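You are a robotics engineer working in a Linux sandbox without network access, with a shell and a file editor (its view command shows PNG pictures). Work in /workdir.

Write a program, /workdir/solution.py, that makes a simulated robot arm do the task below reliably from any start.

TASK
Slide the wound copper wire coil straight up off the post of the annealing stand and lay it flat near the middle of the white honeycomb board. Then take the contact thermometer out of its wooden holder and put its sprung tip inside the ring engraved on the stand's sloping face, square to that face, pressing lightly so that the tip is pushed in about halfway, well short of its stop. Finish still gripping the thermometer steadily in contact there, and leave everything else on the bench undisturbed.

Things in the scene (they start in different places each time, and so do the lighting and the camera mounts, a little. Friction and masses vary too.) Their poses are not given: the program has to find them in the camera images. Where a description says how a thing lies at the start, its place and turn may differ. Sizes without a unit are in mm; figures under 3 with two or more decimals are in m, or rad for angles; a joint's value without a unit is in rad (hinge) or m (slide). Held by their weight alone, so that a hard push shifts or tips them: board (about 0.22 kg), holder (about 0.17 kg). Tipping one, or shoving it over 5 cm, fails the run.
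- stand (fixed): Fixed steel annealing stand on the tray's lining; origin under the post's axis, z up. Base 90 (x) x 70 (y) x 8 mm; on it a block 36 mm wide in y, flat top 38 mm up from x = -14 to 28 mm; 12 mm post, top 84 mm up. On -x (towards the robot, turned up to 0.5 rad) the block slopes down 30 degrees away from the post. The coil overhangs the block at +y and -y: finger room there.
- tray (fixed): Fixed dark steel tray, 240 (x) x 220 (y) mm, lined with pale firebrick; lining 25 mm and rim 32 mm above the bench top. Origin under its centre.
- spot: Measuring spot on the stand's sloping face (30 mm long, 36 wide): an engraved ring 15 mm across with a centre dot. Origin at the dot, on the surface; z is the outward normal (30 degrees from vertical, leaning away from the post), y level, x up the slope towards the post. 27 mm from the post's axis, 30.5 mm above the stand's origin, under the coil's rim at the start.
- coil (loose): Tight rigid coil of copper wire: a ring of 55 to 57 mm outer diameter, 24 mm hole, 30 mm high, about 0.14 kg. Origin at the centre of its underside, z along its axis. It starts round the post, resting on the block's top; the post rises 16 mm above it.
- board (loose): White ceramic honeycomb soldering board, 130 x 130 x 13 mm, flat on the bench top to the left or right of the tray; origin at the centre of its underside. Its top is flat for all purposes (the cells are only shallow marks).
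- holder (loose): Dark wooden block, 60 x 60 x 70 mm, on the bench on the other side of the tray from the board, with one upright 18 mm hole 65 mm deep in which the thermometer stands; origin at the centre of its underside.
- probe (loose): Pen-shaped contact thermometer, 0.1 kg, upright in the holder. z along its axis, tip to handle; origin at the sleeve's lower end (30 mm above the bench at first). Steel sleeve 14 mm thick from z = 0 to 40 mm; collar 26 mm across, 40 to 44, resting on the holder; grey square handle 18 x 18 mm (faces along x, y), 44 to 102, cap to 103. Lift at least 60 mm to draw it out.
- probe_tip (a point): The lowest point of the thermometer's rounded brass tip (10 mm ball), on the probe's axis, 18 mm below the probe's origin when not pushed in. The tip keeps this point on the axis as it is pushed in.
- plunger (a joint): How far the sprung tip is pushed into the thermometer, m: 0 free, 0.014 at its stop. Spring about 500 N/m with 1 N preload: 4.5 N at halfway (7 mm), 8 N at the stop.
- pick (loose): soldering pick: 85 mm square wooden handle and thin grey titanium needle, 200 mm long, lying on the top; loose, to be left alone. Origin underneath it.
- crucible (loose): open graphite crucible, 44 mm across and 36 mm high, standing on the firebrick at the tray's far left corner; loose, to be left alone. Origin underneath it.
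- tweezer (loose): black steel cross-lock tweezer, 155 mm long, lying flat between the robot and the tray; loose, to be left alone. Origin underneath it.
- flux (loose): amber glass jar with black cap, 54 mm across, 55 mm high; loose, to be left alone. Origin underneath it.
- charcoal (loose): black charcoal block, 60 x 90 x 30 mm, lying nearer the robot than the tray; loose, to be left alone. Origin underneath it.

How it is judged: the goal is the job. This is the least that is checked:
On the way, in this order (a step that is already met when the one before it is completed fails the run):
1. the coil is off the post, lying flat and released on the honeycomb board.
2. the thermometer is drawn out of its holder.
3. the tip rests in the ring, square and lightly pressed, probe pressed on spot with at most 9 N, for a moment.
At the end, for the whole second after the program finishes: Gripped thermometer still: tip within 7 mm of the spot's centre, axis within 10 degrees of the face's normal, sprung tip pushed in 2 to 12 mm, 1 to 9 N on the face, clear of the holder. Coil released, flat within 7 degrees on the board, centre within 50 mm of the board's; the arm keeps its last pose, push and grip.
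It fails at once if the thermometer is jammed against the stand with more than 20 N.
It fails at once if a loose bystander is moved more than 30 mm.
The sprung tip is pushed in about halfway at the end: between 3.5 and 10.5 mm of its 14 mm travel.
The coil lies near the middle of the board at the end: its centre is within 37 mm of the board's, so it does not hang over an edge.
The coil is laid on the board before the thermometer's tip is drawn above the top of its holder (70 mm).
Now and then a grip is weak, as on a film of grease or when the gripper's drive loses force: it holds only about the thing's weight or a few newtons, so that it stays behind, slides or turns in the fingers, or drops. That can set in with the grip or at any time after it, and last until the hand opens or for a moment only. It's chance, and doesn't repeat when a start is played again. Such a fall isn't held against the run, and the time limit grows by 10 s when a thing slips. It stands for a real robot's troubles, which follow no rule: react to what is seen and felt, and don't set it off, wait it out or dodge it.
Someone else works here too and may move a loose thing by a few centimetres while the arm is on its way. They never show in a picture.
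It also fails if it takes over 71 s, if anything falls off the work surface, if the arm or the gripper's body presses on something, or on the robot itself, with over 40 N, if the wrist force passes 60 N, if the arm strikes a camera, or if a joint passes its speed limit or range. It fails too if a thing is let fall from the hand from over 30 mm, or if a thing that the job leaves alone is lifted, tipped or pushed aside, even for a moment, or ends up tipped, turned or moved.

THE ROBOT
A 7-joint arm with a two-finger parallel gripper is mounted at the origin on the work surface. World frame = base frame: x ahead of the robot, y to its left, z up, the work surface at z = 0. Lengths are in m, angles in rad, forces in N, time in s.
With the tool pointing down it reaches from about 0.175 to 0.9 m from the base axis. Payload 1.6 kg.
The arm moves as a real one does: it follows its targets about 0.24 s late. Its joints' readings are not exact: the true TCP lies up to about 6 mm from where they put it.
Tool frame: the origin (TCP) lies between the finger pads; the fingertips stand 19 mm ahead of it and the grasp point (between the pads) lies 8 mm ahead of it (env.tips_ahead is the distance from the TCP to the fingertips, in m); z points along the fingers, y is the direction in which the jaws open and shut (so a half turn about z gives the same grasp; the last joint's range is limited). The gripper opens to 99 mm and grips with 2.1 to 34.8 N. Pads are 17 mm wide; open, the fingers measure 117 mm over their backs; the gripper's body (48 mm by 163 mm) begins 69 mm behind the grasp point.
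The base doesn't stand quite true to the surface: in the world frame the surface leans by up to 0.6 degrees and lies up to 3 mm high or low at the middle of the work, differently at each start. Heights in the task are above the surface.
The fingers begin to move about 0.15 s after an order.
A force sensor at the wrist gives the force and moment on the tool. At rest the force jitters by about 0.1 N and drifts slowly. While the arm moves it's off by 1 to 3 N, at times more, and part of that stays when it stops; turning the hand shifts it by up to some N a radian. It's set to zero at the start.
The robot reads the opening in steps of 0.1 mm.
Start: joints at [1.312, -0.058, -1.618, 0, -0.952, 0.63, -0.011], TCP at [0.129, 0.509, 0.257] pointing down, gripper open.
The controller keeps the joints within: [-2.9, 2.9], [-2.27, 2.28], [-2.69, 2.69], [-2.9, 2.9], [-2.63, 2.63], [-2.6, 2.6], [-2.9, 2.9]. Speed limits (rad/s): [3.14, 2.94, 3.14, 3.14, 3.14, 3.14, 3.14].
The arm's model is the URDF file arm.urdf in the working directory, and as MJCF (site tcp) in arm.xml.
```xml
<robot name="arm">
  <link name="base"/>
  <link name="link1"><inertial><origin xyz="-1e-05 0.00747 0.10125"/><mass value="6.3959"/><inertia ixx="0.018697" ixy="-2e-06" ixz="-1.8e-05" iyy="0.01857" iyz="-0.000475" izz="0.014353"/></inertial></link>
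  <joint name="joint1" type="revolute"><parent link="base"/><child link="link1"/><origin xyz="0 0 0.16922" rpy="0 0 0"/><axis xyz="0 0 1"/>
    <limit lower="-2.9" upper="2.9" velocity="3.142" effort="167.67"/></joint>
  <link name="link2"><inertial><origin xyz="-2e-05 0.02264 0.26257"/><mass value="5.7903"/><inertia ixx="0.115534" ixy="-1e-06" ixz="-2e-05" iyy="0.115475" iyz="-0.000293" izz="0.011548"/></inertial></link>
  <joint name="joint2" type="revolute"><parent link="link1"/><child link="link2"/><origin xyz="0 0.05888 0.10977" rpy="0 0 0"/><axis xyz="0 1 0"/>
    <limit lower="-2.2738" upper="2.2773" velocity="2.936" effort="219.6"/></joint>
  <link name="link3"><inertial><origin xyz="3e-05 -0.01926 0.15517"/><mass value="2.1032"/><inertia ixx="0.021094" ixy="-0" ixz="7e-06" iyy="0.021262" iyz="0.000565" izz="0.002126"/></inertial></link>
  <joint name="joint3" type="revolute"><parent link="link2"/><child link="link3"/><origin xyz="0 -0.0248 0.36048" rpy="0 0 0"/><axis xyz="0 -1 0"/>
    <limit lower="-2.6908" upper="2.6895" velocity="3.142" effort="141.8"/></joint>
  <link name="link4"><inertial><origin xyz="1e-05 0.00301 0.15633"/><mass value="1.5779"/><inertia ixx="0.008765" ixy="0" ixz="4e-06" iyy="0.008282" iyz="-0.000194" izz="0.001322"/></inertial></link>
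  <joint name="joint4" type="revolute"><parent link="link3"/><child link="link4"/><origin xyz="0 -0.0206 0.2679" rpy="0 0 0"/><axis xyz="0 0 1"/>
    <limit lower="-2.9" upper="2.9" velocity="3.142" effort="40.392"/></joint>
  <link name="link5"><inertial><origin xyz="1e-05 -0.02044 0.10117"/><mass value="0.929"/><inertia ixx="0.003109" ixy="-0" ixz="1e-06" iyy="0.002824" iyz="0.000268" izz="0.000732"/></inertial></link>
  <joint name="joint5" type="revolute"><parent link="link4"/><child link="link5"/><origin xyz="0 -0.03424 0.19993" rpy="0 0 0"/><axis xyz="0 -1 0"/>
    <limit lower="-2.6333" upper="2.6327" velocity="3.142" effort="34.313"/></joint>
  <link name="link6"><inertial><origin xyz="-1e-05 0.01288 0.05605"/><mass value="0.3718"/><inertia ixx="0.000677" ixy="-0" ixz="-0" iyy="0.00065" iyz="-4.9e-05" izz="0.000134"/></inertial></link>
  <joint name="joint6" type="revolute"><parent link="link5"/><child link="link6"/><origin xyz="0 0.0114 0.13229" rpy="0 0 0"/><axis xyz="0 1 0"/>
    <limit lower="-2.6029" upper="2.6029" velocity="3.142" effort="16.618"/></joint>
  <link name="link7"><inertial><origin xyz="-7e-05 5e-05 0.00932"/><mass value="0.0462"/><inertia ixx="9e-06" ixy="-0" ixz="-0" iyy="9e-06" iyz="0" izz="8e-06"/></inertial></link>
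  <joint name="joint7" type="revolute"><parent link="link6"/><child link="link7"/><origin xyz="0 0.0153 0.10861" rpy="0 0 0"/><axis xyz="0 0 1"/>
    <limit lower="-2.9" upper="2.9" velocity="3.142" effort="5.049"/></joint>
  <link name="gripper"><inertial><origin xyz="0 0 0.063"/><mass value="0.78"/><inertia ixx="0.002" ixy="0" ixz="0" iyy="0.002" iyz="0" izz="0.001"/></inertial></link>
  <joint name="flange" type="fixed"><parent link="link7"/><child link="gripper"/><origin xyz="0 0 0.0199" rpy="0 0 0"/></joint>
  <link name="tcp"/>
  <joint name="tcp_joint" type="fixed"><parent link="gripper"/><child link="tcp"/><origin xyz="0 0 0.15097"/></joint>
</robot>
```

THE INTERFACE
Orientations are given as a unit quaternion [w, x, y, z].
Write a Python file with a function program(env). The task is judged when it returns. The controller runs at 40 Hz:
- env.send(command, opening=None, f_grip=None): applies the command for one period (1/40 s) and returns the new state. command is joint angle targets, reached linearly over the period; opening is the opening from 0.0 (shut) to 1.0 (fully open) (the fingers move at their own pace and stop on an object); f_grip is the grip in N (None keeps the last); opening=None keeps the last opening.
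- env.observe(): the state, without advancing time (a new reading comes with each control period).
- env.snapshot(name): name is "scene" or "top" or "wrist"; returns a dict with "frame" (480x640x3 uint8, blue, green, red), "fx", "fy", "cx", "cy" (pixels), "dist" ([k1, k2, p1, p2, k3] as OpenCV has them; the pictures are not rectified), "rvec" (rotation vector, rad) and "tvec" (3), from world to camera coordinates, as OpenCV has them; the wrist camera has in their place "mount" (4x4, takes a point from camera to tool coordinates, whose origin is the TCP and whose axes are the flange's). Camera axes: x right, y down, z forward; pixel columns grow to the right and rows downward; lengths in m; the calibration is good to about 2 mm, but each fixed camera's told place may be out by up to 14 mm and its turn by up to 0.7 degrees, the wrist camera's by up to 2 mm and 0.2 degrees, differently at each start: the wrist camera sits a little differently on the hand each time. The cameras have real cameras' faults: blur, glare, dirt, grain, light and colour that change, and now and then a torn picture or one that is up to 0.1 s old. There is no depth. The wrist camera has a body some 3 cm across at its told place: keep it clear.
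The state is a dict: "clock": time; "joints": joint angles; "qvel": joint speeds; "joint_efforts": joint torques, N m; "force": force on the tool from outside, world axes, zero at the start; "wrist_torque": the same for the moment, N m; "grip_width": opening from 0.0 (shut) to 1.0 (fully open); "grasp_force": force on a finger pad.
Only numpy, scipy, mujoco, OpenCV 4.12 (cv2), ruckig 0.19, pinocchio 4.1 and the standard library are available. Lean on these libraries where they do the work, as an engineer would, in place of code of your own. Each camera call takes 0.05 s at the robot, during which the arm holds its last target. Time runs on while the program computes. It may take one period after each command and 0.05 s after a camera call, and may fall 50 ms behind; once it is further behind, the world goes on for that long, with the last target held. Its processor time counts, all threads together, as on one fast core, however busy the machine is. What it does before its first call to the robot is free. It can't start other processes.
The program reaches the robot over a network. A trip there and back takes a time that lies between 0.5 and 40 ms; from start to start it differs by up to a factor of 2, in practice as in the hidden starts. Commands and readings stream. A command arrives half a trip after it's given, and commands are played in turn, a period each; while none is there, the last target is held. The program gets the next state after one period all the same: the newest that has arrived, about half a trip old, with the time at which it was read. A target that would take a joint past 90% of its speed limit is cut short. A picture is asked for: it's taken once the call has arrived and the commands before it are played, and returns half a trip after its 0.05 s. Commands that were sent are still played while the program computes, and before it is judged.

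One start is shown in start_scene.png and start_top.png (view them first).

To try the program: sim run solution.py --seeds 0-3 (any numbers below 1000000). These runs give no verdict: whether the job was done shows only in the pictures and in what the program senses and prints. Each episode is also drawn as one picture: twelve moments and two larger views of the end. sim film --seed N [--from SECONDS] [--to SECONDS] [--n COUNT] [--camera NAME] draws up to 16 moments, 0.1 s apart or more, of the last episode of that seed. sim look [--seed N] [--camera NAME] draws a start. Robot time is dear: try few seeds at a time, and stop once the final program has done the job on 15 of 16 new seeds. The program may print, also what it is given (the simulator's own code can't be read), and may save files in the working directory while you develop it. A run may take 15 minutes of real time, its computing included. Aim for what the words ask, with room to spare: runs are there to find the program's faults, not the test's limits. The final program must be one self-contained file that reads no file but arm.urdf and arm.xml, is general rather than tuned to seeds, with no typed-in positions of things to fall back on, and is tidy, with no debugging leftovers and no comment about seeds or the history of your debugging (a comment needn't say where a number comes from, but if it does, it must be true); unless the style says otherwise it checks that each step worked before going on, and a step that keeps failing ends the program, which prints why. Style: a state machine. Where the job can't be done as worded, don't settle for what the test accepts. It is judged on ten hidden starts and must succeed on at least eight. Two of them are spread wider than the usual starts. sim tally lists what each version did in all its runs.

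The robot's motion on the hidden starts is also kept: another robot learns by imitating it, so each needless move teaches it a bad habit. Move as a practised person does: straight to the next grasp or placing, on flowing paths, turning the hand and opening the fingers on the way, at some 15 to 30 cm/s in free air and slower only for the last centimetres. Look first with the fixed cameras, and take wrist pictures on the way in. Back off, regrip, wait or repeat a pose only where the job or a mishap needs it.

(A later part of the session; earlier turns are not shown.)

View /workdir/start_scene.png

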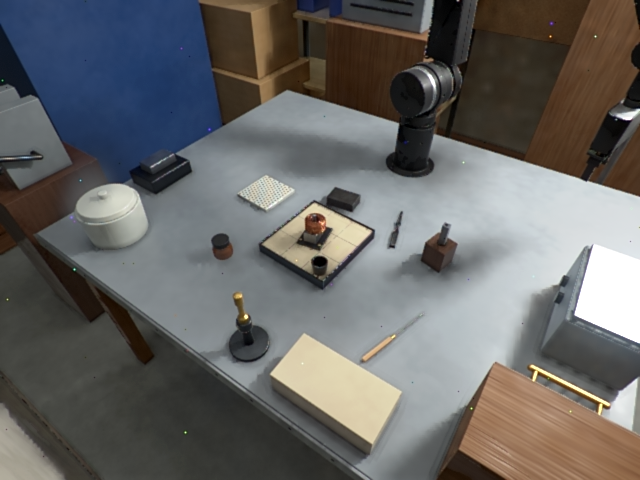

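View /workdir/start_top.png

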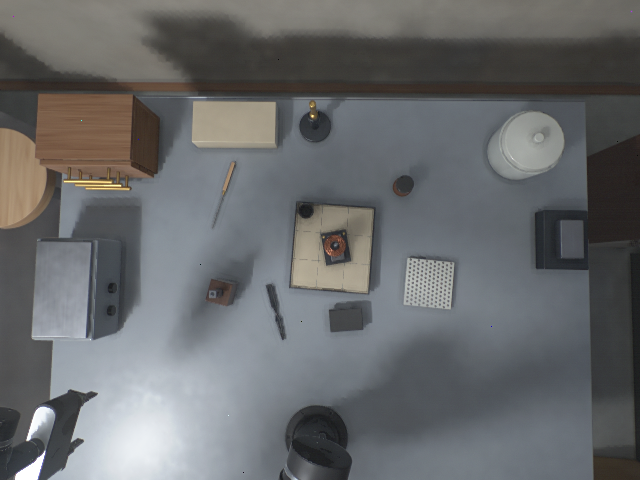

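```bash
cd /workdir; wc -l solution.py; sed -n '/^# -* the job/,$p' solution.py
```

```bash
cd /workdir; sed -n '1,/^# -* the job/p' solution.py | head -420
```

```text
1212 solution.py
# ---------------------------------------------------------------- the job

def line_of_sight(view, place):
    """The step towards the camera that rises by one metre."""
    return (view.pose[:3, 3] - place) / (view.pose[2, 3] - place[2])


def tipwards(probe):
    return np.arctan2(-probe[1, 2], -probe[0, 2])


def coil_grasps(coil):
    """Ways to grip a fallen coil, each as the hand's pose and the coil's frame that goes with it.

    A coil on its side is gripped aslant, so that the hand can lay it flat by leaning the other way."""
    centre, axis = coil[:3, 3], coil[:3, 2] * np.copysign(1, coil[2, 2])
    lean, towards = np.arccos(min(axis[2], 1)), np.arctan2(axis[1], axis[0])
    if lean < FLAT:
        options = [(yaw, 0) for yaw in np.linspace(-1.5, 1.5, 13)]
    else:
        yaw = wrap(towards, np.pi)
        lean *= np.cos(towards - yaw)
        options = [(yaw, lean)] + [(yaw, lean - np.copysign(np.pi, lean))] * int(abs(lean) > 1.4)
    return [(frame(centre + 3 * MM * UP, yaw, np.copysign(0.8, lean) * (abs(lean) > 0.75)), frame(centre, yaw, lean))
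            for yaw, lean in options]


def probe_grasp(probe):
    """A fallen probe is gripped aslant with its tip on the camera's side: the hand's pose and the probe's frame."""
    yaw = tipwards(probe)
    return frame(probe[:3, 3] + 5 * MM * UP, yaw, -0.55), frame(probe[:3, 3], yaw, -tilt(probe))


# What is gripped: how far it can be lifted and still be put straight back, and the states that follow a good
# grip, a poor one and its loss.
Load = namedtuple("Load", "name width guided carry retry search")
COIL_LOAD = Load("coil", 56 * MM, 35 * MM, "lay_coil", "grasp_coil", "find_coil")
PROBE_LOAD = Load("thermometer", 18 * MM, 35 * MM, "draw_probe", "grasp_probe", "find_probe")

# A grip as it was taken: the hand's pose, the load's pose in the hand, and the load's own pose if it had fallen.
Grip = namedtuple("Grip", "load hand held fallen")


class Job:
    """The state machine: each state is a method that returns the name of the next one, or raises Failure."""

    ATTEMPTS = 4

    def __init__(self, env):
        self.arm = Arm(env)
        self.failures = Counter()
        self.tray = self.stand = self.coil = self.board = self.holder = None
        self.held = np.eye(4)  # pose of the gripped thing in the hand's frame
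        self.grip = None
        self.fallen = None  # hand pose and thing's pose for picking up what was dropped
        self.blocked_grasps = []
        self.sight = None  # direction from the probe's tip to the wrist camera, in the probe's frame
        self.force_zero = None

    def run(self):
        state = "survey"
        while state != "done":
            try:
                state = getattr(self, state)()
            except Failure as failure:
                self.arm.stop()
                self.failures[state] += 1
                print(f"{self.arm.state['clock']:.1f} s, {state}: {failure}")
                if self.failures[state] >= self.ATTEMPTS:
                    print(f"Giving up: {state} keeps failing.")
                    return
                state = failure.then
        print(f"{self.arm.state['clock']:.1f} s: done.")

    # -------- moves shared by the states

    def hand_for(self, pose):
        """The hand's pose that brings what it holds (or its own grasp point, if empty) to the pose."""
        return pose @ np.linalg.inv(self.held)

    def home_in(self, aim, see, far, near, agreement, failure):
        """Swing in over the aim at `far` and come down its z axis towards `near` while wrist pictures correct it.

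        `see` returns a better aim, or None. Returns, with the hand still moving, once two pictures agree."""
        arm = self.arm
        if sideways(aim, arm.goal_pose() @ self.held) > 0.04:
            arm.head_for(self.hand_for(backed(aim, far)), TRAVEL)
            arm.flow(0.035)
        arm.head_for(self.hand_for(backed(aim, near)), APPROACH)

        def in_view():
            x, y, z = relative(aim, arm.hand @ self.held)[:3, 3]
            return np.hypot(x, y) < 0.04 and z > near - 0.01
        arm.run(in_view, 1.5)
        last = None
        for picture in range(8):
            found = see(*arm.wrist_view())
            if found is not None:
                if last is not None:
                    x, y, z = (last - self.hand_for(found))[:3, 3] @ found[:3, :3]
                    if np.hypot(x, y) < agreement and abs(z) < 8 * MM:
                        return backed(found, z / 2)
                last = self.hand_for(found)
                arm.head_for(self.hand_for(backed(found, near)), APPROACH)
            arm.wait(0.15 if picture else 0.25)
            arm.flow(0.02)
        arm.head_for(self.hand_for(backed(aim, far)), LIFT)
        arm.arrive(0.02)
        raise failure

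    def take(self, load, aim, speed, thing=None):
        """Go down to the aim and grip, and from then on keep an eye on the grip. Returns the next state."""
        arm = self.arm
        if arm.feel(aim, speed, 3 * MM):
            arm.halt()
            blocked = relative(aim, arm.hand)[2, 3] > 8 * MM
            arm.head_for(backed(arm.hand, 0.05 if blocked else 2 * MM), APPROACH)
            arm.flow()
            if blocked:
                self.blocked_grasps.append(aim)
                raise Failure(f"the fingers met something on the way to the {load.name}", load.search)
        arm.close()
        if abs(arm.width - load.width) > 5 * MM:
            width = arm.width
            self.release(OPENING)
            raise Failure(f"the fingers closed to {width / MM:.0f} mm on the {load.name}", load.retry if thing is None else load.search)
        self.held = np.eye(4) if thing is None else relative(arm.hand, thing)
        self.grip = Grip(load, arm.goal_pose(), self.held, thing)
        arm.watch = self.watch_grip
        return load.carry

    def watch_for_loss(self):
        load = self.grip.load
        if self.arm.width < load.width - 7 * MM:
            self.arm.watch, self.arm.opening, self.held = None, OPENING, np.eye(4)
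            raise Failure(f"the {load.name} slipped out of the fingers", load.search)

    def watch_grip(self):
        arm, load = self.arm, self.grip.load
        self.watch_for_loss()
        if np.linalg.norm((arm.hand - self.grip.hand)[:3, 3]) > load.guided:
            arm.watch = self.watch_for_loss
        elif all(state["grasp_force"] < GRIP / 2 for state in arm.history[-2:]):
            arm.watch = self.watch_for_loss
            raise Failure(f"the grip on the {load.name} is weak", "regrip")

    def release(self, opening):
        arm = self.arm
        arm.watch, arm.opening, self.held = None, opening, np.eye(4)
        clear = min(arm.width + 10 * MM, opening * FULL_OPENING - 2 * MM)
        arm.run(lambda: arm.width > clear, 1.0)

    def raise_to(self, height, blend):
        arm = self.arm
        arm.head_for(moved(arm.goal_pose(), max(height - arm.goal[2], 0) * UP), LIFT)
        arm.flow(blend)

    def look_over(self, place, height):
        """Bring the hand upright over a place and take a steady wrist picture."""
        arm = self.arm
        if np.linalg.norm(place[:2] - arm.goal[:2]) > 0.02:
            self.raise_to(height, 0.04)
        arm.head_for(frame(np.r_[place[:2], height], np.clip(arm.goal[3], -1, 1)), TRAVEL)
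        arm.arrive(5 * MM)
        return arm.wrist_view()[0]

    def pick_up(self, load, shape):
        """Grip a fallen thing as planned in `self.fallen`."""
        grasp, thing = self.fallen

        def see(view, _):
            found, match = view.locate(shape, [thing], grid(0.03, 0.0015), LYING)
            return moved(grasp, (found - thing)[:3, 3]) if match > 0.4 else None
        self.arm.opening = (load.width + 0.022) / FULL_OPENING
        tallest = self.ground(grasp[:3, 3] + grid(0.06, 0.01)).max()
        clear = max(0.035, tallest + 0.02 - grasp[2, 3])
        aim = self.home_in(grasp, see, clear + 0.09, clear + 0.025, 4 * MM,
                           Failure(f"the {load.name} is not where it seemed", load.search))
        self.arm.head_for(backed(aim, clear), APPROACH)
        self.arm.flow(0.003)
        return self.take(load, aim, CAREFUL, moved(thing, (aim - grasp)[:3, 3]))

    # -------- what the wrist camera finds

    def search_radius(self):
        return np.full(2, 0.07 + 0.03 * min(self.failures.total(), 2))

    def see_coil_on_stand(self, view, _):
        place, _ = spot_coil(view, self.coil[:3, 3], self.search_radius())
        coil, match = view.locate(COIL, [frame(place)], grid(0.006, 0.0015), STANDING)
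        if match < 0.35:
            return None
        guess = frame(coil[:3, 3], heading(self.stand)) @ np.linalg.inv(COIL_ON_STAND)
        stand, match = view.locate(STAND, turns(guess, 0.5, 0.1), grid(0.006, 0.002), STANDING, [(COIL, coil)])
        if match < 0.4:
            return None
        # The fixed camera's error is much the same all over the bench.
        shift = (stand - self.stand)[:3, 3]
        self.tray, self.board, self.holder = (moved(pose, shift) for pose in (self.tray, self.board, self.holder))
        self.stand, self.coil = stand, frame(coil[:3, 3], heading(stand))
        return self.coil

    def coil_on_board(self):
        return frame(self.board[:3, 3] + (BOARD_HEIGHT + COIL_HALF_HEIGHT) * UP, heading(self.arm.goal_pose()))

    def coil_is_laid(self, coil):
        return sideways(self.board, coil) < 0.025 and abs(coil[2, 2]) > np.cos(FLAT)

    def see_board(self, view, hand):
        """Where the held coil is to lie; notes on the way whether it has shifted in the fingers."""
        expected = hand @ self.held
        coil, match = view.fit(COIL, expected, GRIPPED)
        if match < 0.55 or self.grip.fallen is not None:
            turned = [expected @ frame(pitch=pitch) for pitch in np.linspace(-0.9, 0.9, 16)]
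            shifts = grid(0.024, 0.002, hand[:3, 0], hand[:3, 2])
            coil, match = locate_coil(view, [([expected], shifts, GRIPPED, 1, 0.25), (turned, shifts, GRIPPED, 4, 0)])
        x, _, z, _, pitch, _ = coordinates(relative(expected, coil))
        if match > 0.4 and (np.hypot(x, z) > 5 * MM or abs(pitch) > 0.08):
            self.held = self.held @ frame((x, 0, z), pitch=pitch)
        view.screens.append((COIL, coil))
        place, likeness = spot_board(view, self.board[:3, 3], self.search_radius())
        if likeness < 0.5:
            return None
        board, match = view.locate(BOARD, turns(frame(place), 0.78, 0.09), grid(0.018, 0.003), STANDING)
        self.board = level(board) if match > 0.6 else frame(place)
        return self.coil_on_board()

    def see_probe_in_holder(self, view, _):
        place, _ = spot_holder(view, self.holder[:3, 3], self.search_radius())
        holder = view.search(HOLDER, turns(frame(place), 0.78, 0.13), grid(0.014, 0.002))[0]
        holder, match = view.fit(HOLDER, holder, STANDING, [(HANDLE, holder @ PROBE_IN_HOLDER)])
        if match < 0.45:
            return None
        self.holder = level(holder)
        seat = apply(self.holder, PROBE_IN_HOLDER[:3, 3])
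        poses = turns(frame(seat, np.clip(heading(self.arm.goal_pose()), -0.3, 0.3)), 0.75, 0.11)
        probe, match = view.locate(HANDLE_TOP, poses, grid(0.004, 0.0005), SEATED, shrink=1)
        return level(probe) if match > 0.45 else None

    def see_held_probe(self, view, hand, shape=PROBE):
        """Measure how the probe sits in the fingers; True if it could be seen."""
        unmeasured = self.grip.fallen is not None
        probe, match = locate_held_probe(view, shape, hand @ self.grip.held, hand @ self.held, 10 if unmeasured else 2)
        if match < 0.35:
            return False
        self.held = relative(hand, probe)
        if unmeasured:
            self.grip = self.grip._replace(held=self.held, fallen=None)
        return True

    def probe_on_spot(self):
        """The probe's pose when it stands square on the spot, its tip just touching."""
        return level(self.stand) @ SPOT_ON_STAND @ frame(-TIP)

    def see_spot(self, view, hand, shape=PROBE):
        if not self.see_held_probe(view, hand, shape):
            return None
        shifted = relative(self.grip.held, self.held)
        if tilt(shifted) > 0.14 or abs(shifted[2, 3]) > 16 * MM:
            raise Failure("the thermometer has shifted in the fingers", "reseat_probe")
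        probe = hand @ self.held
        stand, match = view.locate(STAND, [self.stand], grid(0.02, 0.0015), STANDING, [(PROBE, probe), (POST, self.stand)])
        if match < 0.4:
            return None
        self.stand, self.sight = stand, relative(probe, view.pose)[:3, 3] - TIP
        return self.probe_on_spot()

    def see_empty_holder(self, view, hand):
        """The probe's seat. A holder that the probe mostly hides is taken to stand where it did."""
        if not self.see_held_probe(view, hand):
            return None
        screens = [(PROBE, hand @ self.held)]
        holder, match = view.locate(HOLDER, [self.holder], grid(0.04, 0.002), STANDING, screens)
        corners = apply(holder, box(60, 60, 70, 70) * MM)
        if match > 0.6 and np.mean(view.hidden(corners, screens)) < 0.6:
            self.holder = level(holder)
        return self.holder @ PROBE_IN_HOLDER

    def red_spot(self, view, radius):
        """The most coil-like patch of colour round the hand's place, and how like it is."""
        def allowed(x, y):
            places = np.stack([x, y, np.full_like(x, 0.05)], axis=-1)
            visible = ~view.hidden(places.reshape(-1, 3)).reshape(x.shape)
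            return visible & (np.linalg.norm(places[..., :2] - self.holder[:2, 3], axis=-1) > 0.06)
        return spot_coil(view, np.r_[self.arm.hand[:2, 3], 0.035], (radius, radius), allowed, hole=0)

    def ground(self, points):
        """Height above the bench of the known things at the points."""
        height = np.zeros(len(points))
        for pose, centre, half, top in (
                (self.board, 0, (65, 65), 13), (self.tray, 0, (122, 112), 32), (self.tray, 0, (113, 103), 25),
                (self.stand, -3, (46, 36), 33), (self.stand, -6, (35, 19), 63), (self.stand, 0, (7, 7), 109),
                (self.holder, 0, (32, 32), 70)):
            local = apply(np.linalg.inv(pose), points)[:, :2] / MM - (centre, 0)
            height[np.all(np.abs(local) < half, axis=1)] = top * MM
        return height

    def see_fallen_coil(self, view):
        place, _ = self.red_spot(view, 0.16)
        ray = line_of_sight(view, place)
        shifts = grid(0.016, 0.002)

        def resting(half_height):
            floors = np.array([0, 13, 25, 33, 63]) * MM
            centres = place + np.outer(self.tray[2, 3] + floors + half_height - place[2], ray)
            return centres[np.isclose(self.ground(centres), floors)]

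        def leaning(centre, lean, count):
            return [frame(centre, yaw, lean) for yaw in np.arange(count) * 2 * np.pi / count]
        flat = [frame(centre) for centre in resting(COIL_HALF_HEIGHT)]
        on_edge = [pose for centre in resting(COIL_LOAD.width / 2) for pose in leaning(centre, np.pi / 2, 24)]
        propped = [pose for lean, count in ((0, 1), (0.3, 8), (0.6, 12), (0.95, 16), (1.3, 16)) for pose in leaning(place, lean, count)]
        anywhere = np.vstack([shifts + (height - place[2]) * ray for height in (0.02, 0.032, 0.045, 0.06, 0.08)])
        coil, match = locate_coil(view, [(flat, shifts, LYING, 2, 0.25), (on_edge, shifts, LYING, 4, 0.15),
                                         (propped, anywhere, TUMBLED, 6, 0)])
        return coil if match > 0.4 else None

    def see_fallen_probe(self, view):
        """The pose of a probe that lies near the hand, searched for round its brass ball, or None."""
        bench = self.tray[2, 3]

        def lying(place, yaw, ball_height, grip_height=None):
            ball = place + (bench + ball_height - place[2]) * line_of_sight(view, place)
            if grip_height is None:
                grip_height = self.ground(apply(frame(ball, yaw), [(-0.093, 0, 0)]))[0] + 0.011
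            lean = np.arccos(np.clip((grip_height - ball_height) / 0.093, -0.6, 0.6))
            return frame(ball, yaw, -lean) @ frame((0, 0, 0.093))

        def ranked(results):
            return sorted(((score / max(length, 200) + probe_likeness(view, pose), pose, place)
                           for (score, length, pose), place in results), key=lambda entry: -entry[0])
        wobble = twists(y=np.arange(-9, 10), z=(-3, 0, 3), about_x=np.arange(-6, 7, 1.5))
        rough = []
        for place in brass_spots(view, np.r_[self.arm.hand[:2, 3], 0.02], 6):
            height = self.ground(place[None])[0] + 0.012
            poses = [lying(place, yaw, height, height) for yaw in np.arange(36) * np.pi / 18]
            rough += [(result, place) for result in view.scan(PROBE, poses, wobble)]
        fine = []
        for _, pose, place in ranked(rough)[:3]:
            poses = [lying(place, tipwards(pose), height) for height in (0.006, 0.016, 0.031, 0.04)]
            fine += [(result, place) for result in view.scan(PROBE, poses, wobble / 2, shrink=1)]
        if not fine or ranked(fine)[0][0] < 0.4:
            return None
        return view.fit(PROBE, ranked(fine)[0][1], LYING)[0]

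    def awkwardness(self, view, hand):
        """Low for a grasp not yet tried, with clear ground under the fingers, room for palm and camera, and
        little turning."""
        prints = apply(level(hand), np.vstack([grid(0.012, 0.003) + (0, side * 0.043, -0.012) for side in (-1, 1)]))
        blocked = np.mean(self.tray[2, 3] + self.ground(prints) > prints[:, 2])
        pixels = np.float32(view.project(prints)[0]).reshape(2, -1, 2)
        clutter = np.log(cv2.remap(view.smooth, pixels, None, cv2.INTER_LINEAR) + 15).std(axis=1).mean()
        x, y, z = apply(np.linalg.inv(hand), [apply(self.stand, (0, 0, 0.084)), apply(self.holder, (0, 0, 0.133))]).T
        crowded = np.any((x > -0.045) & (x < np.where(z > 0.11, 0.11, 0.045)) & (np.abs(y) < 0.105) & (z > 0.05))
        tried = sum(extent(coordinates(relative(earlier, hand))) < 0.06 for earlier in self.blocked_grasps)
        return 10 * blocked + 3 * clutter + 5 * crowded + 2 * tried + 0.2 * abs(heading(hand)) + 0.5 * max(hand[0, 2], 0)

    # -------- states of the plain job

    def survey(self):
        view = self.arm.fixed_view(("top", "scene")[self.failures["survey"] % 2])
        likeness = {}
        tray, likeness["tray"] = spot_tray(view, WORK_AREA_CENTRE, (0.25, 0.25))
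        coil, likeness["coil"] = spot_coil(view, apply(COIL_ON_STAND, tray), (0.08, 0.08))
        row = tray * (1, 1, 0) - (0.08, 0, 0)
        board, likeness["board"] = spot_board(view, row, (0.22, 0.48), lambda x, y: np.abs(y - tray[1]) > 0.15)
        holder, likeness["holder"] = spot_holder(view, row + (0, 0.32 * np.sign(tray[1] - board[1]), 0), (0.2, 0.19))
        weakest = min(likeness, key=likeness.get)
        if likeness[weakest] < 0.5:
            raise Failure(f"the {weakest} is not to be seen", "survey")
        stands = turns(frame(coil) @ np.linalg.inv(COIL_ON_STAND), 0.7, 0.1)
        self.stand = view.search(STAND, stands, grid(0.006, 0.002), [(COIL, frame(coil))])[0]
        self.tray = view.search(TRAY, turns(frame(tray * (1, 1, 0)), 0.36, 0.03), grid(0.016, 0.002))[0]
        self.coil, self.board = frame(coil, heading(self.stand)), frame(board)
        self.holder = view.search(HOLDER, turns(frame(holder), 0.78, 0.13), grid(0.016, 0.002))[0]
        return "grasp_coil"

    def grasp_coil(self):
        self.arm.opening = 1.0
        aim = self.home_in(self.coil, self.see_coil_on_stand, 0.135, 0.05, 4 * MM,
                           Failure("the wrist camera does not find the coil on the stand", "grasp_coil"))
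        return self.take(COIL_LOAD, aim, APPROACH)

    def lay_coil(self):
        arm = self.arm
        self.raise_to(COIL_CARRY_HEIGHT, 0.028)
        aim = self.home_in(self.coil_on_board(), self.see_board, 0.12, 0.04, 10 * MM,
                           Failure("the wrist camera does not find the board", "lay_coil"))
        arm.head_for(self.hand_for(backed(aim, 11 * MM if self.grip.fallen is None else 20 * MM)), APPROACH)
        arm.flow(0.003)
        if not arm.feel(self.hand_for(backed(aim, -20 * MM)), CREEP):
            raise Failure("the coil does not touch the board", "lay_coil")
        arm.halt()
        self.coil = arm.hand @ self.held
        self.release(OPENING)
        return "check_coil"

    def check_coil(self):
        for _ in range(3):
            coil, match = self.arm.wrist_view()[0].locate(COIL, [self.coil], grid(0.008, 0.002), TUMBLED)
            if match > 0.4 and self.coil_is_laid(coil):
                return "grasp_probe"
        raise Failure("the coil does not lie flat in the middle of the board", "find_coil")

    def grasp_probe(self):
        arm = self.arm
        seat = self.holder @ PROBE_IN_HOLDER
        if sideways(seat, arm.goal_pose()) > 0.04:
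            self.raise_to(0.15, 0.075)
        aim = self.home_in(seat, self.see_probe_in_holder, 0.135, 0.052, 4 * MM,
                           Failure("the wrist camera does not find the thermometer in its holder", "find_probe"))
        return self.take(PROBE_LOAD, aim, APPROACH)

    def draw_probe(self):
        self.raise_to(PROBE_CARRY_HEIGHT, 0.04)
        return "touch_spot"

    def touch_spot(self):
        arm = self.arm
        aim = self.home_in(self.probe_on_spot(), self.see_spot, 0.095, 0.022, 3 * MM,
                           Failure("the wrist camera does not find the spot", "reseat_probe"))
        # The last stretch follows the camera's line of sight, along which an error of depth does no harm.
        inwards = -aim[:3, :3] @ self.sight / np.linalg.norm(self.sight)
        arm.head_for(self.hand_for(moved(aim, -11 * MM * inwards)), APPROACH)
        arm.flow(0.003)
        if not arm.feel(self.hand_for(moved(aim, 18 * MM * inwards)), CREEP, threshold=TOUCH):
            raise Failure("the tip does not bear on the stand", "reseat_probe")
        self.force_zero = arm.earlier_force()
        pushed_in = (TOUCH - PRELOAD) / SPRING
        touch = moved(arm.hand, -pushed_in * inwards)
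        arm.stop()
        arm.head_for(moved(touch, -HALFWAY * aim[:3, 2]), CREEP)
        return "press"

    def press(self):
        """Bring the spring's force to that of half its travel, and see that it stays there."""
        arm = self.arm
        normal = self.probe_on_spot()[:3, 2]

        def excess():
            return (arm.force(8) - self.force_zero) @ normal - PRELOAD - SPRING * HALFWAY
        for _ in range(3):
            arm.arrive(0.4 * MM)
            arm.wait(0.2)
            if abs(excess()) < 0.7:
                break
            arm.head_for(moved(arm.goal_pose(), np.clip(excess() / SPRING, -5 * MM, 5 * MM) * normal), CREEP)
        else:
            raise Failure("the force does not follow the hand, so the thermometer slides in the fingers", "reseat_probe")
        before = excess()
        if self.see_spot(*arm.wrist_view(), PROBE_BODY) is not None:
            probe = relative(self.stand @ SPOT_ON_STAND, arm.hand @ self.held)
            miss = np.linalg.norm((probe[:3, 3] - probe[:3, 2] * probe[2, 3] / probe[2, 2])[:2])
            if miss > 4.5 * MM or tilt(probe) > 0.1:
                raise Failure(f"the tip is {miss / MM:.0f} mm off the spot, {np.degrees(tilt(probe)):.0f} degrees from square", "touch_spot")
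        arm.wait(0.3)
        if abs(excess()) > 0.9 or excess() < before - 0.5:
            raise Failure("the force on the tip does not hold", "press")
        return "done"

    # -------- states after a mishap

    def regrip(self):
        """Put a weakly held thing straight back, open the hand and grip it afresh."""
        load, place, _, thing = self.grip
        if self.arm.feel(place, CAREFUL, 2 * MM):
            self.arm.halt()
        self.release((load.width + 0.016) / FULL_OPENING)
        return self.take(load, place, CAREFUL, thing)

    def find_coil(self):
        """Look for a coil that stayed behind or fell: below the hand first, then where a fixed camera suggests."""
        arm = self.arm
        arm.opening = 1.0
        place, tries = arm.hand[:3, 3], self.failures["find_coil"]
        if tries:
            place, _ = self.red_spot(arm.fixed_view(("top", "scene")[tries % 2]), 0.35)
        view = self.look_over(place, 0.19)
        coil = self.see_fallen_coil(view)
        if coil is None:
            raise Failure("the coil is not to be seen", "find_coil")
        if sideways(self.stand, coil) < 0.014 and abs(coil[2, 2]) > np.cos(0.6):
            self.coil = frame(apply(self.stand, COIL_ON_STAND[:3, 3]), heading(self.stand))
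            return "grasp_coil"
        if self.coil_is_laid(coil):
            return "grasp_probe"
        self.fallen = min(coil_grasps(coil), key=lambda option: self.awkwardness(view, option[0]))
        return "pick_up_coil"

    def pick_up_coil(self):
        return self.pick_up(COIL_LOAD, COIL)

    def find_probe(self):
        """Look for a thermometer that stayed behind or fell: below the hand first, then along its way."""
        arm = self.arm
        arm.opening = 1.0
        holder, spot = self.holder[:3, 3], self.probe_on_spot()[:3, 3]
        place = (arm.hand[:3, 3], 0.75 * spot, 0.4 * (holder + spot), holder)[self.failures["find_probe"]]
        view = self.look_over(place, 0.22)
        if sideways(self.holder, arm.hand) < 0.12 and self.see_probe_in_holder(view, None) is not None:
            return "grasp_probe"
        probe = self.see_fallen_probe(view)
        if probe is None:
            raise Failure("the thermometer is not to be seen", "find_probe")
        self.fallen = probe_grasp(probe)
        return "pick_up_probe"

    def pick_up_probe(self):
        return self.pick_up(PROBE_LOAD, PROBE)

    def reseat_probe(self):
        """Stand the thermometer back in its holder, to grip it afresh."""
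        arm = self.arm
        spot = self.probe_on_spot()
        if sideways(spot, arm.hand @ self.held) < 0.04:
            arm.head_for(moved(arm.goal_pose(), 0.11 * spot[:3, 2]), LIFT)
            arm.flow(0.04)
        aim = self.home_in(self.holder @ PROBE_IN_HOLDER, self.see_empty_holder, 0.14, 0.085, 2 * MM,
                           Failure("the wrist camera does not find the holder", "reseat_probe"))
        aim = aim @ frame((RESEAT_OFFSETS[self.failures["reseat_probe"]], 0, 0))
        arm.head_for(self.hand_for(backed(aim, 0.064)), APPROACH)
        arm.flow(0.003)
        arm.feel(self.hand_for(backed(aim, -4 * MM)), CAREFUL)
        arm.halt()
        self.see_held_probe(*arm.wrist_view(), HANDLE)
        if relative(aim, arm.hand @ self.held)[2, 3] > 0.015:
            arm.head_for(self.hand_for(backed(aim, 0.085)), APPROACH)
            arm.flow()
            raise Failure("the thermometer does not enter its holder", "reseat_probe")
        self.release(OPENING)
        return "grasp_probe"


def program(env):
    Job(env).run()
```

```text
"""Move the copper coil from its post to the honeycomb board, then press the thermometer on the stand's spot.

Poses are 4x4 matrices. The hand's frame has its origin at the grasp point, z towards the wrist, y along the
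jaws' travel and x towards the wrist camera, so a hand that points straight down has no pitch or roll.
"""
import copy
from collections import Counter, namedtuple

import cv2
import mujoco
import numpy as np
import ruckig
from scipy.spatial import ConvexHull
from scipy.spatial.transform import Rotation

cv2.setNumThreads(1)

MM = 0.001
PERIOD = 0.025
TRAVEL, LIFT, APPROACH, CAREFUL, CREEP = 0.27, 0.18, 0.11, 0.023, 0.015  # m/s
JOINT_SPEED = 1.4  # rad/s
FULL_OPENING = 0.099
GRIP = 30.0  # N
TOUCH = 2.0  # N at which the tip counts as touching
FLAT = 0.14  # rad of tilt up to which the coil counts as lying flat
OPENING = 0.85
RESEAT_OFFSETS = 0, 2.5 * MM, -2.5 * MM, 0  # along the hand's x axis, try by try
COIL_CARRY_HEIGHT, PROBE_CARRY_HEIGHT = 0.165, 0.245
WORK_AREA_CENTRE = np.array([0.54, 0.0, 0.0])  # halfway through the arm's reach
UP = np.array([0.0, 0.0, 1.0])


class Failure(Exception):
    """A step did not work; `then` names the state that tries to put it right."""

    def __init__(self, reason, then):
        super().__init__(reason)
        self.then = then


# ---------------------------------------------------------------- geometry

def frame(position=(0, 0, 0), yaw=0.0, pitch=0.0, roll=0.0):
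    pose = np.eye(4)
    pose[:3, :3] = Rotation.from_euler("ZYX", [yaw, pitch, roll]).as_matrix()
    pose[:3, 3] = position
    return pose


def moved(pose, shift):
    pose = pose.copy()
    pose[:3, 3] += shift
    return pose


def twisted(pose, twist):
    """The pose shifted along and turned about its own axes."""
    change = moved(np.eye(4), twist[:3])
    change[:3, :3] = cv2.Rodrigues(np.asarray(twist[3:], float))[0]
    return pose @ change


def apply(pose, points):
    return np.asarray(points) @ pose[:3, :3].T + pose[:3, 3]


def heading(pose):
    return np.arctan2(pose[1, 0], pose[0, 0])


def wrap(angle, period=2 * np.pi):
    return (angle + period / 2) % period - period / 2


def level(pose):
    return frame(pose[:3, 3], heading(pose))


def backed(pose, distance):
    """The pose drawn back along its own z axis."""
    return moved(pose, distance * pose[:3, 2])


def relative(origin, pose):
    return np.linalg.inv(origin) @ pose


def sideways(origin, pose):
    """How far the pose lies from the z axis of `origin`."""
    return np.linalg.norm(relative(origin, pose)[:2, 3])


def tilt(pose):
    return np.arccos(np.clip(pose[2, 2], -1, 1))


def circle(radius, z, count=20):
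    angle = np.arange(count) * 2 * np.pi / count
    return np.c_[radius * np.cos(angle), radius * np.sin(angle), np.full(count, z)]


def box(width, depth, bottom, top):
    return np.array([(x * width / 2, y * depth / 2, z) for x in (-1, 1) for y in (-1, 1) for z in (bottom, top)])


def cylinder(radius, bottom, top):
    return np.r_[circle(radius, bottom), circle(radius, top)]


class Solid:
    """A convex part, given by its corners in mm, with sample points along its edges."""

    def __init__(self, corners, creases=False, spacing=3.0):
        hull = ConvexHull(np.asarray(corners) * MM)
        normals = hull.equations[:, :3]
        self.planes = np.unique(hull.equations.round(6), axis=0)
        rows = []
        for face, neighbours in enumerate(hull.neighbors):
            for other in neighbours[neighbours > face]:
                bend = normals[face] @ normals[other]
                if bend < 0.999:
                    a, b = hull.points[np.intersect1d(hull.simplices[face], hull.simplices[other])]
                    length = np.linalg.norm(b - a)
                    count = max(1, round(length / (spacing * MM)))
                    rows += [np.r_[a + (b - a) * (i + 0.5) / count, (b - a) / count, normals[face], normals[other],
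                                   creases and bend < 0.7] for i in range(count)]
        self.samples = np.array(rows)

    def edges(self, eye):
        """Middles and vectors of the short pieces that make up the outline and the creases facing the eye."""
        sight = eye - self.samples[:, :3]
        first = np.einsum("ij,ij->i", sight, self.samples[:, 6:9]) > 0
        second = np.einsum("ij,ij->i", sight, self.samples[:, 9:12]) > 0
        return self.samples[(first != second) | (first & (self.samples[:, 12] > 0)), :6]

    def hides(self, eye, points, margin):
        """Which points lie behind this part, grown by the margin."""
        start = points @ self.planes[:, :3].T + self.planes[:, 3] - margin
        end = self.planes[:, :3] @ eye + self.planes[:, 3] - margin
        crossing = start / (start - end + 1e-12)
        enter = np.where(start > 0, np.where(end > 0, 2, crossing), 0).max(axis=1)
        leave = np.where(end > 0, crossing, 1).min(axis=1)
        return enter < leave


class Shape:
    """Solids, and circles (radius, z in mm) that show on their top or bottom faces."""

    def __init__(self, *solids, circles=()):
        self.solids = solids
        self.marks = np.zeros((0, 6))
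        for radius, z in circles:
            points = circle(radius, z, 16) * MM
            self.marks = np.r_[self.marks, np.c_[points, (np.roll(points, 1, axis=0) - np.roll(points, -1, axis=0)) / 2]]

    def edges(self, eye):
        rows = np.vstack([solid.edges(eye) for solid in self.solids] + [self.marks])
        return rows[~self.hides(eye, rows[:, :3], -0.3 * MM)]

    def hides(self, eye, points, margin):
        return np.any([solid.hides(eye, points, margin) for solid in self.solids], axis=0)


# The coil's frame is at its centre, the probe's at the place on the handle where it is gripped.
BLOCK_PROFILE = [(-40, 8), (-40, 23), (-14, 38), (28, 38), (28, 8)]
STAND = Shape(Solid(box(90, 70, 0, 8) - (3, 0, 0)),
              Solid([(x, y, z) for x, z in BLOCK_PROFILE for y in (-18, 18)], spacing=5))
TRAY = Shape(Solid(box(240, 220, 0, 32), spacing=10), Solid(box(230, 210, 31, 32.5), spacing=10))
POST = Shape(Solid(cylinder(6, 38, 84), spacing=50))
COIL = Shape(Solid(np.r_[cylinder(28, -14, 14), cylinder(27, -15, 15)], spacing=4), circles=[(12.2, 15), (12.2, -15)])
HOLDER = Shape(Solid(box(60, 60, 0, 70), creases=True, spacing=4))
BOARD = Shape(Solid(box(130, 130, 0, 13), spacing=6))
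HANDLE = Shape(Solid(box(18, 18, -36, 22), creases=True, spacing=3.5), Solid(cylinder(13, -40, -36), spacing=6), circles=[(4.8, 23)])
HANDLE_TOP = Shape(Solid(box(17.5, 17.5, 21.5, 22), spacing=1.5), circles=[(4.8, 23)])
PROBE_BODY = Shape(*HANDLE.solids, Solid(cylinder(7, -80, -40), spacing=4), circles=[(4.8, 23)])
PROBE = Shape(*PROBE_BODY.solids, Solid(np.r_[cylinder(5, -93, -80), circle(3.8, -96.2), [(0, 0, -98)]], spacing=4),
              circles=[(4.8, 23)])
FINGER = Shape(Solid(np.r_[box(18, 9, -11, 0) + (0, 6.5, 0), box(24, 24, 50, 55) + (0, 14, 0)], spacing=50),
               Solid(box(36, 50, 58, 69) + (0, 30, 0), spacing=50))
PALM = Shape(Solid(box(34, 170, 69, 110), spacing=50))

LINING_HEIGHT = 25 * MM
BOARD_HEIGHT = 13 * MM
HOLDER_HEIGHT = 70 * MM
COIL_HALF_HEIGHT = 15 * MM
COIL_ON_STAND = frame((0, 0, 53 * MM))
PROBE_IN_HOLDER = frame((0, 0, 110 * MM))
SPOT_ON_STAND = frame((-27 * MM, 0, 30.5 * MM), pitch=-np.pi / 6)
TIP = np.array([0, 0, -98 * MM])
SPRING, PRELOAD, HALFWAY = 500.0, 1.0, 7 * MM

# How far a first guess may be off, along and about the world's axes or the thing's own.
Slack = namedtuple("Slack", "shift turn own_axes", defaults=[False])
STANDING = Slack((0.01, 0.01, 0.004), (0.002, 0.002, 0.2))
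SEATED = Slack((0.002, 0.002, 0.0005), (0.002, 0.002, 0.15))
LYING = Slack((0.006, 0.006, 0.0005), (0.04, 0.04, 0.1))
TUMBLED = Slack((0.006, 0.006, 0.006), (0.1, 0.1, 0.1))
GRIPPED = Slack((0.001, 0.002, 0.0015), (0.006, 0.02, 0.02), own_axes=True)


# ---------------------------------------------------------------- vision

# Pieces of a shape's edges as a camera sees them: the pixels, their normals and lengths in the picture, and the
# pixels' derivatives by a twist (shift and turn) of the shape in its own frame.
Outline = namedtuple("Outline", "pixels normals lengths slopes")


class View:
    """A picture with its camera's pose; `screens` are (shape, pose) pairs that may hide things."""

    def __init__(self, shot, pose, screens=()):
        self.image = shot["frame"]
        self.matrix = np.array([[shot["fx"], 0, shot["cx"]], [0, shot["fy"], shot["cy"]], [0, 0, 1]])
        self.distortion = np.asarray(shot["dist"], float)
        self.pose, self.inverse = pose, np.linalg.inv(pose)
        self.screens = list(screens)
        self.smooth = cv2.GaussianBlur(self.image.astype(np.float32), (5, 5), 0.9)

    def project(self, points):
        """Pixels of world points, and their derivatives by those points."""
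        pixels, slopes = cv2.projectPoints(apply(self.inverse, points), np.zeros(3), np.zeros(3), self.matrix, self.distortion)
        return pixels[:, 0], slopes[:, 3:6].reshape(-1, 2, 3) @ self.inverse[:3, :3]

    def hidden(self, points, screens=()):
        local = apply(self.inverse, points)
        hidden = (np.abs(local[:, 0]) > 0.78 * local[:, 2]) | (np.abs(local[:, 1]) > 0.59 * local[:, 2])
        for shape, pose in [*self.screens, *screens]:
            back = np.linalg.inv(pose)
            hidden |= shape.hides(apply(back, self.pose[:3, 3]), apply(back, points), 1.0 * MM)
        return hidden

    def outline(self, shape, pose, screens=()):
        """The shape's visible edges, or None if there are hardly any."""
        rows = shape.edges(apply(np.linalg.inv(pose), self.pose[:3, 3]))
        rows = rows[~self.hidden(apply(pose, rows[:, :3]), screens)]
        if len(rows) < 12:
            return None
        pixels, slopes = self.project(apply(pose, rows[:, :3]))
        slopes = slopes @ pose[:3, :3]
        along = np.einsum("nij,nj->ni", slopes, rows[:, 3:])
        lengths = np.linalg.norm(along, axis=1) + 1e-9
        return Outline(pixels, along[:, ::-1] * (1, -1) / lengths[:, None], lengths,
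                       np.concatenate([slopes, np.cross(rows[:, None, :3], slopes)], axis=2))

    def plan(self, centre, half, step):
        """The picture redrawn on the level plane through `centre`, and a map from its cells to the world."""
        count = 2 * np.round(np.array(half) / step).astype(int) + 1
        corner = np.r_[centre[:2] - (count // 2) * step, centre[2]]
        rays = np.c_[self.inverse[:3, 1] * step, self.inverse[:3, 0] * step, apply(self.inverse, corner)]
        maps = cv2.initUndistortRectifyMap(self.matrix, self.distortion, np.linalg.inv(rays), np.eye(3),
                                           tuple(map(int, count[::-1])), cv2.CV_32FC1)
        image = cv2.remap(self.image, *maps, cv2.INTER_LINEAR, borderMode=cv2.BORDER_REPLICATE).astype(np.float32)
        return image, corner + step * np.stack([*np.indices(count), np.zeros(count)], axis=-1)

    def directions(self, corner, size, shrink):
        """Edge directions (cosine and sine of the doubled angle) in a window, fading where edges are weak."""
        window = self.smooth[corner[1]:corner[1] + size[1] * shrink, corner[0]:corner[0] + size[0] * shrink]
        window = cv2.resize(window, tuple(map(int, size)), interpolation=cv2.INTER_AREA)
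        gx, gy = cv2.Sobel(window, -1, 1, 0, ksize=1), cv2.Sobel(window, -1, 0, 1, ksize=1)
        xx, yy, xy = (cv2.GaussianBlur(cv2.transform(product, np.ones((1, 3))), (3, 3), 0.7)
                      for product in (gx * gx, gy * gy, gx * gy))
        total = xx + yy
        total += 0.5 * cv2.blur(total, (9, 9)) + 4 * np.percentile(total[::3, ::3], 30) + 8 * shrink ** 2
        return cv2.merge([(xx - yy) / total, 2 * xy / total])

    def scan(self, shape, poses, twists, screens=(), shrink=2):
        """For each visible pose: the length of edge that agrees with the picture at the best twist, the whole
        length, and the twisted pose. Twists with three columns are shifts along the world's axes."""
        outlines = [(pose, seen) for pose in poses if (seen := self.outline(shape, pose, screens))]
        if not outlines:
            return [(0.0, 1.0, poses[0])]

        def own(pose):
            return twists if twists.shape[1] == 6 else np.c_[twists @ pose[:3, :3], np.zeros_like(twists)]
        margin = np.abs(outlines[0][1].slopes[::8] @ own(outlines[0][0]).T).max() + 20
        pixels = np.vstack([seen.pixels for _, seen in outlines])
        limits = np.array(self.image.shape[1::-1])
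        corner = np.clip(pixels.min(axis=0) - margin, 0, limits - 20).astype(int)
        size = (np.clip(pixels.max(axis=0) + margin, corner + 20, limits) - corner).astype(int) // shrink
        directions = self.directions(corner, size, shrink)
        results = []
        for pose, seen in outlines:
            stride = 1 + len(seen.pixels) // 110
            pixels, normals, lengths, slopes = (column[::stride] for column in seen)
            where = (np.float32(own(pose)) @ np.float32(slopes.reshape(-1, 6).T / shrink)).reshape(len(twists), -1, 2)
            where += np.float32((pixels - corner + 0.5) / shrink - 0.5)
            wanted = np.c_[normals[:, 0] ** 2 - normals[:, 1] ** 2, 2 * normals[:, 0] * normals[:, 1]] * lengths[:, None]
            scores = cv2.remap(directions, where, None, cv2.INTER_LINEAR).reshape(len(twists), -1) @ np.float32(wanted.ravel())
            results.append((stride * scores.max(), stride * lengths.sum(), twisted(pose, own(pose)[scores.argmax()])))
        return results

    def search(self, shape, poses, shifts, screens=(), shrink=2):
        """Each pose at the shift where the shape's edges match best, in order of merit."""
        results = self.scan(shape, poses, shifts, screens, shrink)
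        longest = max(length for _, length, _ in results)
        return [pose for *_, pose in sorted(results, key=lambda result: -result[0] / max(result[1], 0.7 * longest))]

    def locate(self, shape, poses, shifts, slack, screens=(), tries=1, shrink=2):
        """Search, then fit the most promising poses; returns the best as `fit` does."""
        promising = self.search(shape, poses, shifts, screens, shrink)[:tries]
        return max((self.fit(shape, pose, slack, screens) for pose in promising), key=lambda fit: fit[1])

    def edge_offsets(self, pixels, normals, reach):
        """Distance along each normal to the nearest strong edge, and whether there is one."""
        steps = np.arange(-reach - 3, reach + 4)
        line = pixels[:, None] + steps[:, None] * normals[:, None]
        side = 1.5 * normals[:, None, ::-1] * (1, -1)
        left, middle, right = (cv2.remap(self.smooth, (line + k * side).astype(np.float32), None, cv2.INTER_LINEAR,
                                         borderMode=cv2.BORDER_REPLICATE) for k in (-1, 0, 1))
        profile = (left + middle + right) / 3
        across = np.linalg.norm(profile[:, 2:] - profile[:, :-2], axis=2)
        strength = across[:, 2:-2] * (across[:, 2:-2] >= across[:, 1:-3]) * (across[:, 2:-2] > across[:, 3:-1])
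        rows = np.arange(len(pixels))
        best = (strength * np.exp(-0.5 * (steps[3:-3] / reach) ** 2)).argmax(axis=1)
        # A lens blurs light, not pixel values, so the edge's middle is taken in linear light.
        window = profile[rows[:, None], best[:, None] + np.arange(7)] ** 2
        change = np.linalg.norm(window[:, 2:] - window[:, :-2], axis=2) ** 2 + 1e-6
        offsets = steps[3:-3][best] + change @ np.arange(-2, 3) / change.sum(axis=1)
        lengthwise = np.linalg.norm(right - left, axis=2)[rows, best + 3]
        good = strength[rows, best] > np.maximum(3, 1.2 * lengthwise)
        return np.where(good, offsets, 0), good

    def fit(self, shape, pose, slack, screens=()):
        """Refine a pose on the edges; `slack` says how far the guess may be off.

        Returns the pose and the share of the outline that lies on an edge of the picture."""
        axes = np.kron(np.eye(2), np.eye(3) if slack.own_axes else pose[:3, :3])
        prior, stiffness = pose, axes.T / np.square(np.r_[slack.shift, slack.turn]) @ axes
        for reach in (5, 3, 2):
            seen = self.outline(shape, pose, screens)
            if seen is None:
                return pose, 0.0
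            offsets, good = self.edge_offsets(seen.pixels, seen.normals, reach)
            jacobian = np.einsum("ni,nij->nj", seen.normals, seen.slopes)
            back = relative(pose, prior)
            pull = np.r_[back[:3, 3], Rotation.from_matrix(back[:3, :3]).as_rotvec()]
            step = np.zeros(6)
            for _ in range(4):
                weights = 0.05 * seen.lengths * good / (1 + ((offsets - jacobian @ step) / (0.4 * reach)) ** 2) ** 2
                step = np.linalg.solve(jacobian.T * weights @ jacobian + stiffness,
                                       jacobian.T @ (weights * offsets) + stiffness @ pull)
            pose = twisted(pose, step)
        tolerance = 0.6 + 0.45 * MM * np.linalg.norm(jacobian[:, :3], axis=1)
        return pose, np.average(good & (np.abs(offsets - jacobian @ step) < tolerance), weights=seen.lengths)


def grid(radius, step, first=(1, 0, 0), second=(0, 1, 0)):
    ticks = np.arange(-round(radius / step), round(radius / step) + 1) * step
    return (ticks[:, None, None] * first + ticks[None, :, None] * second).reshape(-1, 3)


def twists(x=0, y=0, z=0, about_x=0, about_y=0):
    """Every combination of the given shifts (mm) and turns (degrees)."""
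    steps = np.stack(np.meshgrid(x, y, z, about_x, about_y, 0), axis=-1).reshape(-1, 6)
    return steps * np.repeat([MM, np.pi / 180], 3)


def turns(pose, span, step):
    return [pose @ frame(yaw=k * step) for k in range(-round(span / step), round(span / step) + 1)]


def redness(image, blur=1.0):
    blue, green, red = cv2.split(cv2.GaussianBlur(image, (0, 0), blur))
    return (red - green) / ((blue + green + red) / 3 + 25)


def yellowness(image):
    return np.clip((image[..., 2] - image[..., 0]) / (image.mean(axis=2) + 25), -0.2, 0.4)


def dottiness(image, step):
    """How densely small dark dots cover each place."""
    grey = cv2.GaussianBlur(np.log(image.mean(axis=2) + 20), (0, 0), 2 * MM / step)
    xx, yy, xy = (cv2.Sobel(grey, -1, dx, dy, ksize=3) for dx, dy in ((2, 0), (0, 2), (1, 1)))
    dots = np.maximum((xx + yy) / 2 - np.hypot((xx - yy) / 2, xy), 0)
    dots = cv2.GaussianBlur(dots, (0, 0), 5 * MM / step)
    return np.minimum(dots, np.percentile(dots, 98))


def cells(half, step):
    ticks = np.arange(-round(half / step), round(half / step) + 1) * step
    return np.meshgrid(ticks, ticks, indexing="ij")


def square(side, yaw, half, step):
    x, y = cells(half, step)
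    reach = np.maximum(np.abs(x * np.cos(yaw) + y * np.sin(yaw)), np.abs(y * np.cos(yaw) - x * np.sin(yaw)))
    return np.clip((side / 2 - reach) / step + 0.5, 0, 1)


def best_match(feature, places, template, allowed=None):
    """Where the template fits the feature map best, and the correlation there."""
    template = np.float32(template)
    likeness = cv2.matchTemplate(feature, template, cv2.TM_CCOEFF_NORMED)
    merit = np.maximum(likeness, 0) ** 2 * cv2.matchTemplate(feature, template, cv2.TM_CCOEFF)
    margin = len(template) // 2
    places = places[margin:-margin, margin:-margin]
    if allowed is not None:
        merit *= allowed(places[..., 0], places[..., 1])
    index = np.unravel_index(merit.argmax(), merit.shape)
    return places[index], likeness[index]


def spot_tray(view, centre, radius):
    image, places = view.plan(np.r_[centre[:2], LINING_HEIGHT], np.add(radius, 0.16), 6 * MM)
    return best_match(yellowness(image), places, square(0.225, 0, 0.16, 6 * MM))


def spot_coil(view, centre, radius, allowed=None, hole=0.012):
    """Colour match of a coil whose centre is as high as `centre`."""
    step = 2.5 * MM
    image, places = view.plan(centre + COIL_HALF_HEIGHT * UP, np.add(radius, 0.045), step)
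    distance = np.hypot(*cells(0.045, step))
    place, likeness = best_match(redness(image), places, (distance >= hole) & (distance < 0.029), allowed)
    return place - COIL_HALF_HEIGHT * UP, likeness


def locate_coil(view, groups):
    """The coil's pose and match, from groups of (poses, shifts, slack, tries, bonus for being likely).
```

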